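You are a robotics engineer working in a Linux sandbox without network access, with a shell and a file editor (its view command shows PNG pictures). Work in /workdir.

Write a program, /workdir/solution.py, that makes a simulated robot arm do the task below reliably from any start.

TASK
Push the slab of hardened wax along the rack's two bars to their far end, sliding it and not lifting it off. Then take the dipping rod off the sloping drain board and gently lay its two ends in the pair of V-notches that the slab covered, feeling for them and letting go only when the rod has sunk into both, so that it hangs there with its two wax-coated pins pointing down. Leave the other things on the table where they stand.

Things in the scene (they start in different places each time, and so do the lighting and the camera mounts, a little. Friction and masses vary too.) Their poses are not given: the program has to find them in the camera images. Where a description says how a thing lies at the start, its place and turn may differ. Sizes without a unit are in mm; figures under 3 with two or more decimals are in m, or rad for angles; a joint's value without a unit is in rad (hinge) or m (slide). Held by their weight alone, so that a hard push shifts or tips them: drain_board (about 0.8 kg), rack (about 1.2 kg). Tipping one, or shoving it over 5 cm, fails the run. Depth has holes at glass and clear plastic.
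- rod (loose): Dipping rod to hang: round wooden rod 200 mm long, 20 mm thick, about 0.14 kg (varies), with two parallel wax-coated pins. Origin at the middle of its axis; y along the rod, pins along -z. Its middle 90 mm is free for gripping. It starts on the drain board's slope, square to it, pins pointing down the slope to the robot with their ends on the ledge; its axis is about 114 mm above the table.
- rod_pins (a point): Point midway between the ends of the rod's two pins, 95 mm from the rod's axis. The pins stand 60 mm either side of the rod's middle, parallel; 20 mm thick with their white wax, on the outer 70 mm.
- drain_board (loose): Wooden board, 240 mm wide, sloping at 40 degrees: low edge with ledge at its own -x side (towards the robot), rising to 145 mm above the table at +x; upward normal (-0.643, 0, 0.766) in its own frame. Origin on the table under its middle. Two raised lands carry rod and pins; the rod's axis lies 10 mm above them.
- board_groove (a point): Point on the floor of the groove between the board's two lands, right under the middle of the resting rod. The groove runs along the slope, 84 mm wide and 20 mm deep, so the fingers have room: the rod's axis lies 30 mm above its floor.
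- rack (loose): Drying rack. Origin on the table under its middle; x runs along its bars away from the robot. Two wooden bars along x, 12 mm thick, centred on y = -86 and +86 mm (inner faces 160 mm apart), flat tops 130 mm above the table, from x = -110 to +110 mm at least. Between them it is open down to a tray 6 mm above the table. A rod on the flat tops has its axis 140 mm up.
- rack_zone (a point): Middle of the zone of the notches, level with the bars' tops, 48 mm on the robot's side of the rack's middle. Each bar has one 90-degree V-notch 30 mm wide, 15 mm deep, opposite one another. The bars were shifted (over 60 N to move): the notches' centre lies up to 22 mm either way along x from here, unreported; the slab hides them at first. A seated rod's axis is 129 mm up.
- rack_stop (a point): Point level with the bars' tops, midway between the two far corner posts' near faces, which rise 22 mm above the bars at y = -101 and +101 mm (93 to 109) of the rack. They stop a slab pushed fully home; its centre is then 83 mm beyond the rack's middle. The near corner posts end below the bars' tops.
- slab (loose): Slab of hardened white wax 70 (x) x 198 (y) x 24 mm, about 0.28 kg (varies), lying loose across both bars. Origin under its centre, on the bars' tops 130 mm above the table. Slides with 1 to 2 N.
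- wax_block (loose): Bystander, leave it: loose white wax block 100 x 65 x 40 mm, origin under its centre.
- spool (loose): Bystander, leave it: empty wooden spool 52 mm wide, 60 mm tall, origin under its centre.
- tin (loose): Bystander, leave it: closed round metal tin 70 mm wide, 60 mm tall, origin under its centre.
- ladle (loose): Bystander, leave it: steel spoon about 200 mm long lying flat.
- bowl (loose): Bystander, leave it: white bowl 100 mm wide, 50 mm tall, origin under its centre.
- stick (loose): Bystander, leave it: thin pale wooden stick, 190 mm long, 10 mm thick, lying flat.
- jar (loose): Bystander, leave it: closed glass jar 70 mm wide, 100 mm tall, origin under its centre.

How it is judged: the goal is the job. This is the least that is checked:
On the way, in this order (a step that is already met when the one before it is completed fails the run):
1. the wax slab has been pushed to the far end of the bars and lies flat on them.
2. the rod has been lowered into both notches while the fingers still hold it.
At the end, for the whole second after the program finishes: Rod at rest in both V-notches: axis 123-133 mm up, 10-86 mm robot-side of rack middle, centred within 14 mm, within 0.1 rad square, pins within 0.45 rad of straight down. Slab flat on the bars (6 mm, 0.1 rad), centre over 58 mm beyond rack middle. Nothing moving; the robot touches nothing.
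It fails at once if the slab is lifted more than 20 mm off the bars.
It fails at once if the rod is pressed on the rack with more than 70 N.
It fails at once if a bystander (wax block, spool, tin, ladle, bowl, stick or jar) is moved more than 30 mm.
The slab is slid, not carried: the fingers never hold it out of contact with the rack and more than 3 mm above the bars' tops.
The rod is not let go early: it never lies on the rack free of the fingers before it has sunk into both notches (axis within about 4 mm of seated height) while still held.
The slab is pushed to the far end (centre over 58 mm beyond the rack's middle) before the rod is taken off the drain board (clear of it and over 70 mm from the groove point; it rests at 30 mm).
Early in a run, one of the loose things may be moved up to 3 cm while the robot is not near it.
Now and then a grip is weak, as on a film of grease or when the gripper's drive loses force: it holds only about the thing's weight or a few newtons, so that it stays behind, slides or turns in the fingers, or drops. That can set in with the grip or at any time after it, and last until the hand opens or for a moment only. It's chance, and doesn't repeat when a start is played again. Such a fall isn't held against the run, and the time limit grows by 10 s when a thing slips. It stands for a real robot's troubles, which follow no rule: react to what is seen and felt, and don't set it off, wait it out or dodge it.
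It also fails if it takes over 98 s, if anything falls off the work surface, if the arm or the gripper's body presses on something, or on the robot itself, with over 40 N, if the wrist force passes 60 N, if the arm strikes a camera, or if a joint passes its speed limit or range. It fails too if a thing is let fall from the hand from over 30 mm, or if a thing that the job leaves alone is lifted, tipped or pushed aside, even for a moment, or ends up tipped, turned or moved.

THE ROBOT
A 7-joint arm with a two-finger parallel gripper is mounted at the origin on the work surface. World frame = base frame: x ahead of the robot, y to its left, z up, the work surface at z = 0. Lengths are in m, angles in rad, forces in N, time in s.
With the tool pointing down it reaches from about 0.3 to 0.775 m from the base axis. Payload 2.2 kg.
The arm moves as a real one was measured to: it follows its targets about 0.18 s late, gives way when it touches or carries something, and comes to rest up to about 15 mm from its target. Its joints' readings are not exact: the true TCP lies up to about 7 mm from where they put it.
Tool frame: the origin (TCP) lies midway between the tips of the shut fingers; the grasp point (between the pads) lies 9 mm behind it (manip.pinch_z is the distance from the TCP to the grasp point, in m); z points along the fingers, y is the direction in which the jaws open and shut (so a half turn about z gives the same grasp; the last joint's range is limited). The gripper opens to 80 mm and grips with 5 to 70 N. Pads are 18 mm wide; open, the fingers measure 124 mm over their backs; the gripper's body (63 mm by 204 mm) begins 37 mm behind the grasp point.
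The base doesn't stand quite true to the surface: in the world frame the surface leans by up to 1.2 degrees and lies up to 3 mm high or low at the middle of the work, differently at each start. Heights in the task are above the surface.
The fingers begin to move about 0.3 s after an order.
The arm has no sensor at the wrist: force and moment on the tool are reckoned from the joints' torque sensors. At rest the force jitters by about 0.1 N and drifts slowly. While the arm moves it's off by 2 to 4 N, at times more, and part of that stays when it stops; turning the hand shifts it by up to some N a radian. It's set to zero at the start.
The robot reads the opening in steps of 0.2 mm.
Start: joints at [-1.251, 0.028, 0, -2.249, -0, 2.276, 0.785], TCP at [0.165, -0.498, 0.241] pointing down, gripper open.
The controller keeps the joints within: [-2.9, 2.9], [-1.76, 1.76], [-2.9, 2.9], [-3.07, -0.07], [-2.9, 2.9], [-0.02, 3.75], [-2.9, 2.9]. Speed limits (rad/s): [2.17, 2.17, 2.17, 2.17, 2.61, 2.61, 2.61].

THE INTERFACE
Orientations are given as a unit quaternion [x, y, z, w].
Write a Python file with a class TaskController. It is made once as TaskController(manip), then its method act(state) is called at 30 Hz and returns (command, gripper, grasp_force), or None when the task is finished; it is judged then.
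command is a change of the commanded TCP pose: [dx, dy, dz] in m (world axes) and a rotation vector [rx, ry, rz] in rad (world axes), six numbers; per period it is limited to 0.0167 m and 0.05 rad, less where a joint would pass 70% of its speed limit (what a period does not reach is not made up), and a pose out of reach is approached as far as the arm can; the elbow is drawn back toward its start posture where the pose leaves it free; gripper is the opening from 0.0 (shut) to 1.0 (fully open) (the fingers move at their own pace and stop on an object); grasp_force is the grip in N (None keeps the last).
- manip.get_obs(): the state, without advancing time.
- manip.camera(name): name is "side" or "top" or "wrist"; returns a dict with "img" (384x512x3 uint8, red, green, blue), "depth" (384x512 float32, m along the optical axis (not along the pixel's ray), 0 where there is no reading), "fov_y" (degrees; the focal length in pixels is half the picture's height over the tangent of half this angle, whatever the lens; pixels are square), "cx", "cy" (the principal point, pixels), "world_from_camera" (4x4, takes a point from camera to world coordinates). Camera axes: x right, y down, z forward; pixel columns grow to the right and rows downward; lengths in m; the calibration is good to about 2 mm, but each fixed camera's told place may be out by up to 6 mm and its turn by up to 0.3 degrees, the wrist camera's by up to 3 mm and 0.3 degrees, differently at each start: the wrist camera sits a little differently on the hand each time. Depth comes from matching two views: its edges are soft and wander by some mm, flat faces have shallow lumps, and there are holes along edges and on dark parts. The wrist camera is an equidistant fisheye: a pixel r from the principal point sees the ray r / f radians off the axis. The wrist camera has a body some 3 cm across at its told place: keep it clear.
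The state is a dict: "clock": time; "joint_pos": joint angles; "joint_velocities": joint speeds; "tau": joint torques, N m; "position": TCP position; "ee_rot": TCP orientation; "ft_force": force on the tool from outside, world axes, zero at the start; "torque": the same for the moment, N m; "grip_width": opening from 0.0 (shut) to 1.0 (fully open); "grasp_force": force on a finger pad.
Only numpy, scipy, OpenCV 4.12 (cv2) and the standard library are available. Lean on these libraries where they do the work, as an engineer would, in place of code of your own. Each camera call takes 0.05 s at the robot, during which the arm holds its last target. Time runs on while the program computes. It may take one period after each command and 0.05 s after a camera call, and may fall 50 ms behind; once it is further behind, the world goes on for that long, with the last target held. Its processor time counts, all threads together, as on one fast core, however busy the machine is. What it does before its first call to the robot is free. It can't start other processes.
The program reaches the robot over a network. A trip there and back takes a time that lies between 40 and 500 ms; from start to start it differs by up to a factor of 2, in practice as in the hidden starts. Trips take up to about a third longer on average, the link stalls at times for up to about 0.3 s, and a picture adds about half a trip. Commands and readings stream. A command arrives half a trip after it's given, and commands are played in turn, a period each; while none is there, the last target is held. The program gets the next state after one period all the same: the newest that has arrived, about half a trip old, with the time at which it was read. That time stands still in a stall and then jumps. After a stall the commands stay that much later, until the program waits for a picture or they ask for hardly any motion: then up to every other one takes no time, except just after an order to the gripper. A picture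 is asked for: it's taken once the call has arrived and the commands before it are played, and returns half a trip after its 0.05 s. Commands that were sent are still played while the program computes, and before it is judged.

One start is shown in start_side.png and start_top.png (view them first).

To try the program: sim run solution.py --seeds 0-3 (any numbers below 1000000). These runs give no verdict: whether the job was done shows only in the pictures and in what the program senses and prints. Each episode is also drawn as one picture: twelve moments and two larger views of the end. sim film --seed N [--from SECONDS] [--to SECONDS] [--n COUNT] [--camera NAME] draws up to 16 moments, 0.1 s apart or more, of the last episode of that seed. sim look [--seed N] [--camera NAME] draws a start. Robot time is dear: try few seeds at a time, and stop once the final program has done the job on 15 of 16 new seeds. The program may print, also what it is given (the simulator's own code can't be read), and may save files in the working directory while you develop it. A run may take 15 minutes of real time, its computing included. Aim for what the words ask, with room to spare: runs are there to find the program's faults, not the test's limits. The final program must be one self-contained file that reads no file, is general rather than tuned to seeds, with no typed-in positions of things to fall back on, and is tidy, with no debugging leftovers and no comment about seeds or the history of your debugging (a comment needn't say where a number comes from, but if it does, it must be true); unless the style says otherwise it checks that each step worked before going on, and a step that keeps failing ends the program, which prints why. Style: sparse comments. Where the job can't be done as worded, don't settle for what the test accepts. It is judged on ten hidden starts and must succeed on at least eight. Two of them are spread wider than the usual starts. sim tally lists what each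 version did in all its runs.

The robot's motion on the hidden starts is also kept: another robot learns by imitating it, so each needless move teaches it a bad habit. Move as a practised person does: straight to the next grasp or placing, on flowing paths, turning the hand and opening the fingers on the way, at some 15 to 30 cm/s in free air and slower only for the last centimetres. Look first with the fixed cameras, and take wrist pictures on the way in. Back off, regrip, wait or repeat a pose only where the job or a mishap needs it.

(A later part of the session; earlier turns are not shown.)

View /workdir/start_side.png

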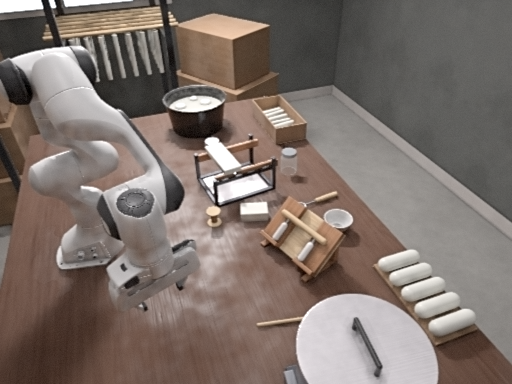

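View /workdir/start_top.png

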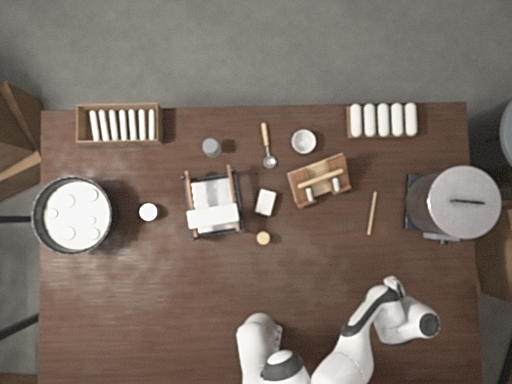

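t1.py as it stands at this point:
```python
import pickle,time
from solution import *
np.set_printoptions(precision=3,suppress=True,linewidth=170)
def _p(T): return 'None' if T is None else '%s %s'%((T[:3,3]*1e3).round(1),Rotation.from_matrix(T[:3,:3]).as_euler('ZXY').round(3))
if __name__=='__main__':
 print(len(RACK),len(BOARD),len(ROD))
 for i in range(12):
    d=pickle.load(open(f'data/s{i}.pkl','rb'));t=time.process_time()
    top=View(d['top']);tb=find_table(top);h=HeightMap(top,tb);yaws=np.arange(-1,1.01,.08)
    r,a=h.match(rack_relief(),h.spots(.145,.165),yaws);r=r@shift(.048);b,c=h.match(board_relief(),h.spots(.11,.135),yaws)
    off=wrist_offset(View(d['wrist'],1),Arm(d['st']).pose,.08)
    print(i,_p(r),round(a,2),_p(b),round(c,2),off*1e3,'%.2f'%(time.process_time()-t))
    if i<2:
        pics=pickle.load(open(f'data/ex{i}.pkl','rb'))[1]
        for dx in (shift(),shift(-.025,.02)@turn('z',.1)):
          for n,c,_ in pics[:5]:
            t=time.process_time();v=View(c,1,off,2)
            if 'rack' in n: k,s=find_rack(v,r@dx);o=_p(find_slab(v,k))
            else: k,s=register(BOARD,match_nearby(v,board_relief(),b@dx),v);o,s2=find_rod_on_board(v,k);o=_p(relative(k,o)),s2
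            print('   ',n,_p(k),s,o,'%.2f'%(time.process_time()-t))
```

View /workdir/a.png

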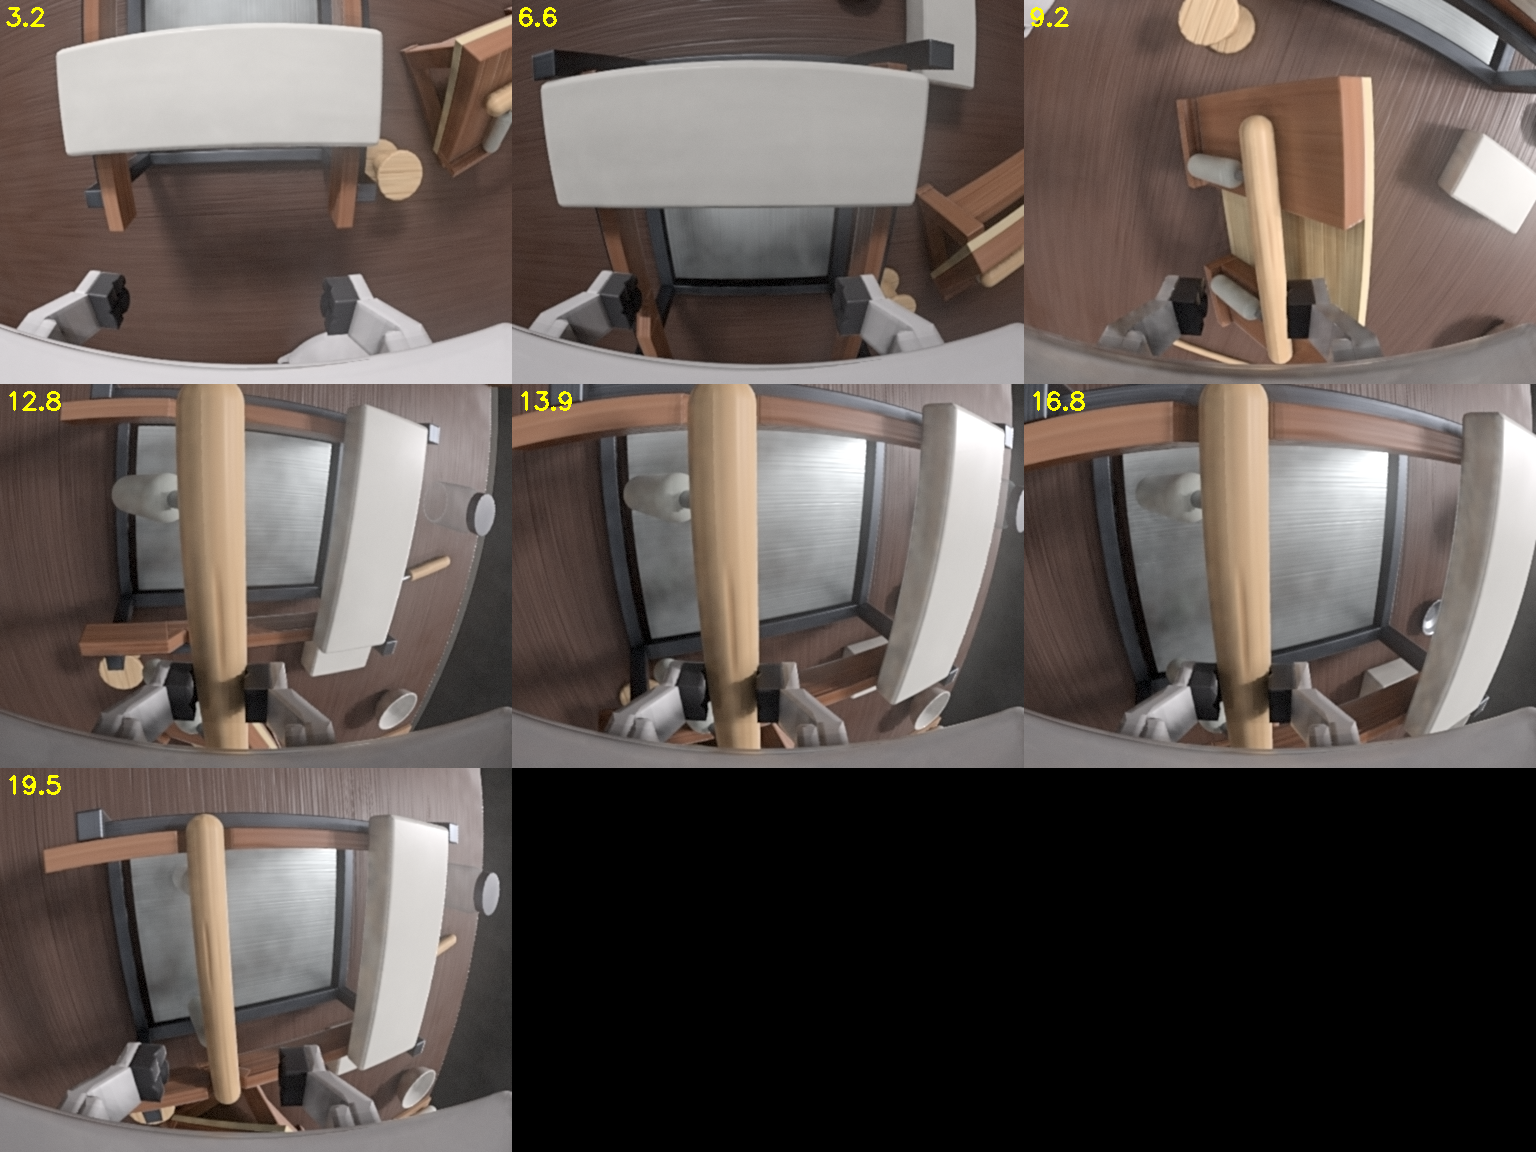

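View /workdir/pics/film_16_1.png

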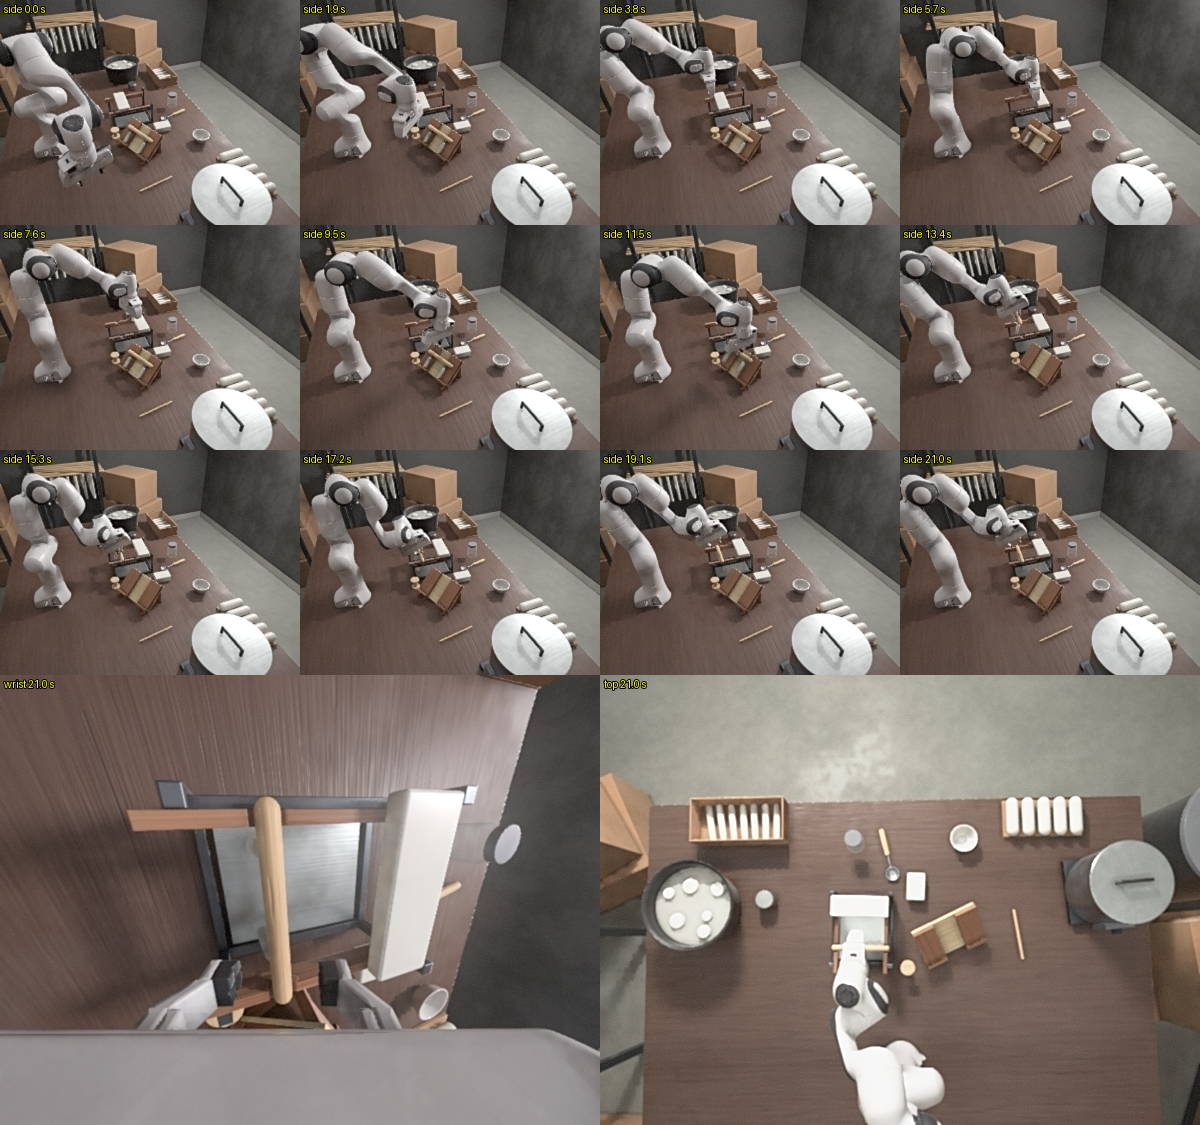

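```bash
cd /workdir; cat > jm.py <<'E'
import sys
from t1 import *
from scipy.optimize import least_squares
def load(n):
    log=pickle.load(open(f'data/{n}.pkl','rb'))[0]
    if n[0]=='e':
        log=log[:490];S=[]
        for st,p,q,g in log: T=shift(*p);T[:3,:3]=Rotation.from_quat(q).as_matrix();S.append(T)
    else: S=[l[7] if len(l)>7 else moved(l[1],l[2]) for l in log]
    t=np.array([l[0]['clock'] for l in log]);t[0]=t[1]-DT
    tc=t.copy()
    for i in range(len(t)-2,-1,-1):
        if t[i+1]-t[i]>.1: tc[i]=t[i+1]-DT
    for i in range(1,len(t)): tc[i]=max(tc[i],tc[i-1]+DT*.5)
    q=q0=log[0][0]['joint_pos'];Q=[]
    for T in S:
        q=predict_joints(q,T,q0);p,J=kinematics(q);q=q+np.linalg.pinv(J)@step_between(p,T);Q.append(q)
    return dict(t=t,tc=tc,Q=np.array(Q),P=[Arm(l[0]).pose for l in log],M=np.array([l[0]['joint_pos'] for l in log]),n=n)
def fkb(Q):
    T=np.tile(np.eye(4),(len(Q),1,1))
    for (a,d,tw),c,s in zip(LINKS,np.cos(Q.T),np.sin(Q.T)):
        f=1-abs(tw);o=0*c
        T=T@np.array([[c,-s,o,a+o],[s*f,c*f,o-tw,o-d*tw],[s*tw,c*tw,o+f,o+d*f],[o,o,o,o+1]]).transpose(2,0,1)
    return T@FLANGE_TO_TCP
def res(x,D):
    tau,f,d,t2=x[:7],x[7:14],x[14],x[15];h=1/60
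    ts=np.arange(0,D['t'][-1]+h,h);C=np.array([np.interp(ts-d,D['tc'],D['Q'][:,j]) for j in range(7)]).T
    q=C[0].copy();v=0*q;o=[];a=1-np.exp(-h/t2)
    for c in C:
        e=c-q;v+=a*((e-np.clip(e,-f,f))/tau-v);q=q+v*h;o.append(q)
    o=np.array(o);T=fkb(np.array([np.interp(D['t'],ts,o[:,j]) for j in range(7)]).T);P=np.array(D['P'])
    return np.c_[P[:,:3,3]-T[:,:3,3],.15*Rotation.from_matrix(P[:,:3,:3]@T[:,:3,:3].transpose(0,2,1)).as_rotvec()]*1e3
for n in sys.argv[1:]:
    D=load(n)
    r=least_squares(lambda x:res(x,D).ravel(),[.12]*7+[.005]*4+[.015]*3+[.12,.02],x_scale=[.1]*7+[.01]*7+[.1,.02],loss='soft_l1',max_nfev=25,bounds=([.02]*7+[0]*7+[0,.002],1))
    print(n,r.x[:7],r.x[7:14]*1e3,r.x[14:],r.fun.reshape(-1,6).std(0))
    if n=='r1':
        for t,e,a,b in list(zip(D['t'],r.fun.reshape(-1,6),D['Q'],D['M']))[::15]:print(round(t,1),e.round(1),a.round(2),b.round(2))
E
OMP_NUM_THREADS=1 python3 jm.py ex0 ex1 r0 r1
```

```text
ex0 [0.097 0.193 0.095 0.158 0.041 0.16  0.134] [ 0.654  1.612  2.036  7.717 18.777 13.539 24.889] [0.192 0.004] [3.847 1.694 2.669 0.833 1.353 0.786]
ex1 [0.103 0.187 0.098 0.172 0.062 0.175 0.126] [ 3.581  2.749  1.329  5.677 15.627 10.484 19.507] [0.192 0.01 ] [3.821 2.014 2.992 0.706 1.794 0.689]
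r0 [0.095 0.208 0.099 0.19  0.162 0.278 0.178] [ 0.405  7.569  1.814  9.518 21.03   0.    22.446] [0.183 0.036] [1.66  1.267 4.535 0.912 1.29  0.741]
r1 [0.099 0.17  0.088 0.166 0.094 0.186 0.121] [ 3.198 11.155  3.371 11.83  18.201  9.222 21.707] [0.196 0.006] [3.323 1.715 4.516 1.239 1.647 0.888]
0.3 [-0.1 -0.2  0.  -0.  -0.  -0.1] [-1.25  0.03  0.   -2.25 -0.    2.28  0.79] [-1.25  0.03  0.   -2.25  0.    2.28  0.79]
0.8 [ 1.5 -2.7 -0.1 -0.2 -0.1  0.1] [-1.21 -0.06  0.04 -2.36  0.    2.3   0.77] [-1.24  0.03  0.01 -2.25 -0.    2.28  0.79]
1.3 [ 4.7 -1.4 -1.   1.9  0.9 -0.4] [-1.08 -0.26  0.13 -2.58  0.04  2.32  0.73] [-1.16 -0.09  0.08 -2.39  0.    2.28  0.79]
1.8 [ 3.   0.5 -1.2  1.2  3.2 -1.5] [-0.81 -0.47  0.24 -2.76  0.14  2.31  0.73] [-0.98 -0.3   0.18 -2.61  0.05  2.29  0.78]
2.3 [ 1.5 -0.3 -2.6  1.3  3.2 -3.2] [-0.48 -0.54  0.38 -2.81  0.25  2.29  0.83] [-0.67 -0.47  0.31 -2.76  0.17  2.29  0.78]
2.8 [ 2.5  1.1 -1.9  0.8  2.3 -2.8] [-0.22 -0.45  0.48 -2.73  0.27  2.31  0.95] [-0.37 -0.5   0.44 -2.78  0.26  2.29  0.87]
3.4 [ 1.9  1.6  3.  -0.1 -1.6 -0.4] [-0.1  -0.34  0.47 -2.66  0.22  2.34  1.03] [-0.13 -0.39  0.5  -2.69  0.26  2.32  0.99]
3.9 [ 2.7 -1.   1.5  0.1 -1.9 -0.8] [-0.09 -0.11  0.43 -2.69  0.07  2.59  1.11] [-0.11 -0.28  0.46 -2.67  0.17  2.42  1.03]
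4.4 [-1.5  0.2 -7.6  0.8  0.8 -0.2] [-0.05  0.01  0.35 -2.58 -0.03  2.59  1.15] [-0.08 -0.07  0.4  -2.67  0.05  2.59  1.1 ]
4.9 [-0.3  1.3  2.   0.7 -1.2 -0. ] [-0.01  0.17  0.27 -2.36 -0.1   2.52  1.16] [-0.04  0.04  0.32 -2.53 -0.04  2.58  1.13]
5.4 [-0.9 -0.   1.8  0.6 -0.  -0.4] [ 0.03  0.27  0.21 -2.23 -0.11  2.47  1.15] [ 0.    0.19  0.24 -2.32 -0.08  2.51  1.13]
5.9 [-2.9  0.2 -0.3  0.4  0.3 -0.1] [ 0.06  0.27  0.18 -2.23 -0.11  2.47  1.13] [ 0.05  0.25  0.19 -2.25 -0.09  2.49  1.13]
6.4 [-2.8  0.3 -4.4  0.4  1.1 -0.6] [ 0.08  0.05  0.17 -2.3  -0.04  2.34  1.09] [ 0.07  0.24  0.16 -2.25 -0.09  2.47  1.13]
7.1 [ 0.8  2.   3.5 -2.3  1.3 -0.9] [ 0.09 -0.02  0.12 -2.35  0.02  2.3   0.86] [ 0.1   0.03  0.15 -2.28 -0.05  2.3   1.1 ]
7.6 [ 2.6  1.5 -4.1 -2.6  2.3 -1. ] [ 0.04 -0.06  0.03 -2.38  0.05  2.25  0.23] [ 0.1  -0.    0.07 -2.33  0.    2.29  0.67]
8.1 [ 2.3 -0.3 -2.3 -2.6  2.3 -0.9] [-0.02 -0.04 -0.06 -2.36  0.02  2.2  -0.43] [ 0.04 -0.03 -0.03 -2.34  0.01  2.23  0.01]
8.6 [ 3.3 -0.1  0.6 -1.5  0.5 -0. ] [-0.1   0.02 -0.12 -2.32 -0.06  2.19 -1.08] [-0.03 -0.02 -0.11 -2.34 -0.01  2.19 -0.66]
9.1 [-1.4  0.2 -1.1 -1.2 -0.1 -0.6] [-0.17  0.09 -0.14 -2.28 -0.12  2.22 -1.46] [-0.12  0.03 -0.15 -2.33 -0.09  2.2  -1.25]
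9.7 [ 2.2  2.6  2.6 -1.2 -2.9  0. ] [-0.21  0.22 -0.13 -2.28 -0.17  2.37 -1.45] [-0.17  0.11 -0.15 -2.29 -0.14  2.26 -1.44]
10.2 [ -3.7   5.  -13.2  -0.2   1.8  -0.2] [-0.24  0.27 -0.12 -2.3  -0.18  2.43 -1.45] [-0.2   0.25 -0.15 -2.29 -0.16  2.4  -1.44]
10.7 [-3.   3.5 -6.5 -0.4  2.5 -1.1] [-0.25  0.26 -0.1  -2.31 -0.19  2.44 -1.45] [-0.21  0.26 -0.15 -2.29 -0.17  2.42 -1.44]
11.2 [-0.7  2.6 -6.5 -0.7  2.1 -1.1] [-0.27  0.11 -0.09 -2.31 -0.19  2.29 -1.47] [-0.22  0.26 -0.14 -2.29 -0.17  2.42 -1.44]
11.7 [ 0.2  1.   7.   0.1  1.2 -1.6] [-0.24 -0.18 -0.03 -2.41 -0.1   2.19 -1.35] [-0.23  0.02 -0.12 -2.29 -0.17  2.21 -1.45]
12.2 [ 7.6 -0.4  2.6 -0.1 -1.6 -2.2] [-0.11 -0.36  0.15 -2.67  0.05  2.48 -0.94] [-0.17 -0.21  0.02 -2.47 -0.05  2.27 -1.2 ]
12.7 [ 9.5  2.8 -2.5  1.8 -3.2 -2.5] [-0.05 -0.37  0.37 -2.78  0.03  2.75 -0.48] [-0.05 -0.33  0.24 -2.69  0.03  2.6  -0.72]
13.4 [ 0.8  2.2 -7.1  1.3  2.9 -0.1] [-0.15 -0.25  0.46 -2.82 -0.16  2.94 -0.27] [-0.04 -0.33  0.37 -2.77 -0.01  2.78 -0.42]
14.0 [-6.3  4.1 -8.4  3.4  2.  -0.9] [-0.4  -0.08  0.61 -2.78 -0.59  3.05  0.06] [-0.39 -0.12  0.62 -2.81 -0.53  3.03  0.  ]
14.6 [-2.2  3.8 -0.9  0.7 -0.  -0.6] [-0.35 -0.01  0.54 -2.74 -0.74  3.05  0.18] [-0.43 -0.06  0.64 -2.77 -0.69  3.04  0.14]
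15.0 [-1.   0.5 -1.8  0.8  0.3 -1.4] [-0.27 -0.    0.46 -2.73 -0.76  3.05  0.19] [-0.38 -0.02  0.57 -2.75 -0.73  3.04  0.18]
15.6 [-2.4  1.3 -1.3  0.5  0.2 -0.4] [-0.2   0.03  0.37 -2.71 -0.89  3.05  0.3 ] [-0.29 -0.    0.47 -2.74 -0.81  3.04  0.22]
16.0 [-2.8  1.   1.8  0.  -0.7 -0.5] [-0.14  0.06  0.3  -2.69 -0.99  3.06  0.39] [-0.2   0.02  0.36 -2.72 -0.93  3.04  0.33]
16.6 [-3.4  0.2  6.3 -0.5 -2.  -0.1] [-0.1   0.06  0.25 -2.69 -1.    3.06  0.39] [-0.12  0.02  0.28 -2.72 -0.98  3.05  0.38]
17.2 [-3.1 -0.8  6.6 -0.5 -2.  -0.4] [-0.06  0.05  0.23 -2.7  -0.94  3.05  0.35] [-0.05  0.02  0.21 -2.72 -0.98  3.05  0.38]
17.7 [-4.9 -1.9  3.7 -0.6 -1.4 -0.9] [-0.03  0.04  0.2  -2.71 -0.91  3.05  0.33] [-0.01  0.03  0.18 -2.72 -0.95  3.05  0.38]
18.2 [ 1.9 -0.8 -5.3 -0.8  0.6  0.1] [ 0.17 -0.22  0.12 -2.83 -0.36  2.92 -0.11] [ 0.05  0.01  0.15 -2.72 -0.74  3.04  0.22]
18.7 [ 4.6  0.6  2.6 -2.4  0.4 -2.2] [ 0.23 -0.29  0.08 -2.84 -0.31  2.86 -0.14] [ 0.22 -0.24  0.09 -2.79 -0.37  2.87 -0.07]
19.2 [ 2.3 -0.1 -3.9 -1.6  1.  -2. ] [ 0.24 -0.29  0.07 -2.84 -0.32  2.86 -0.14] [ 0.22 -0.26  0.09 -2.81 -0.37  2.86 -0.08]
```

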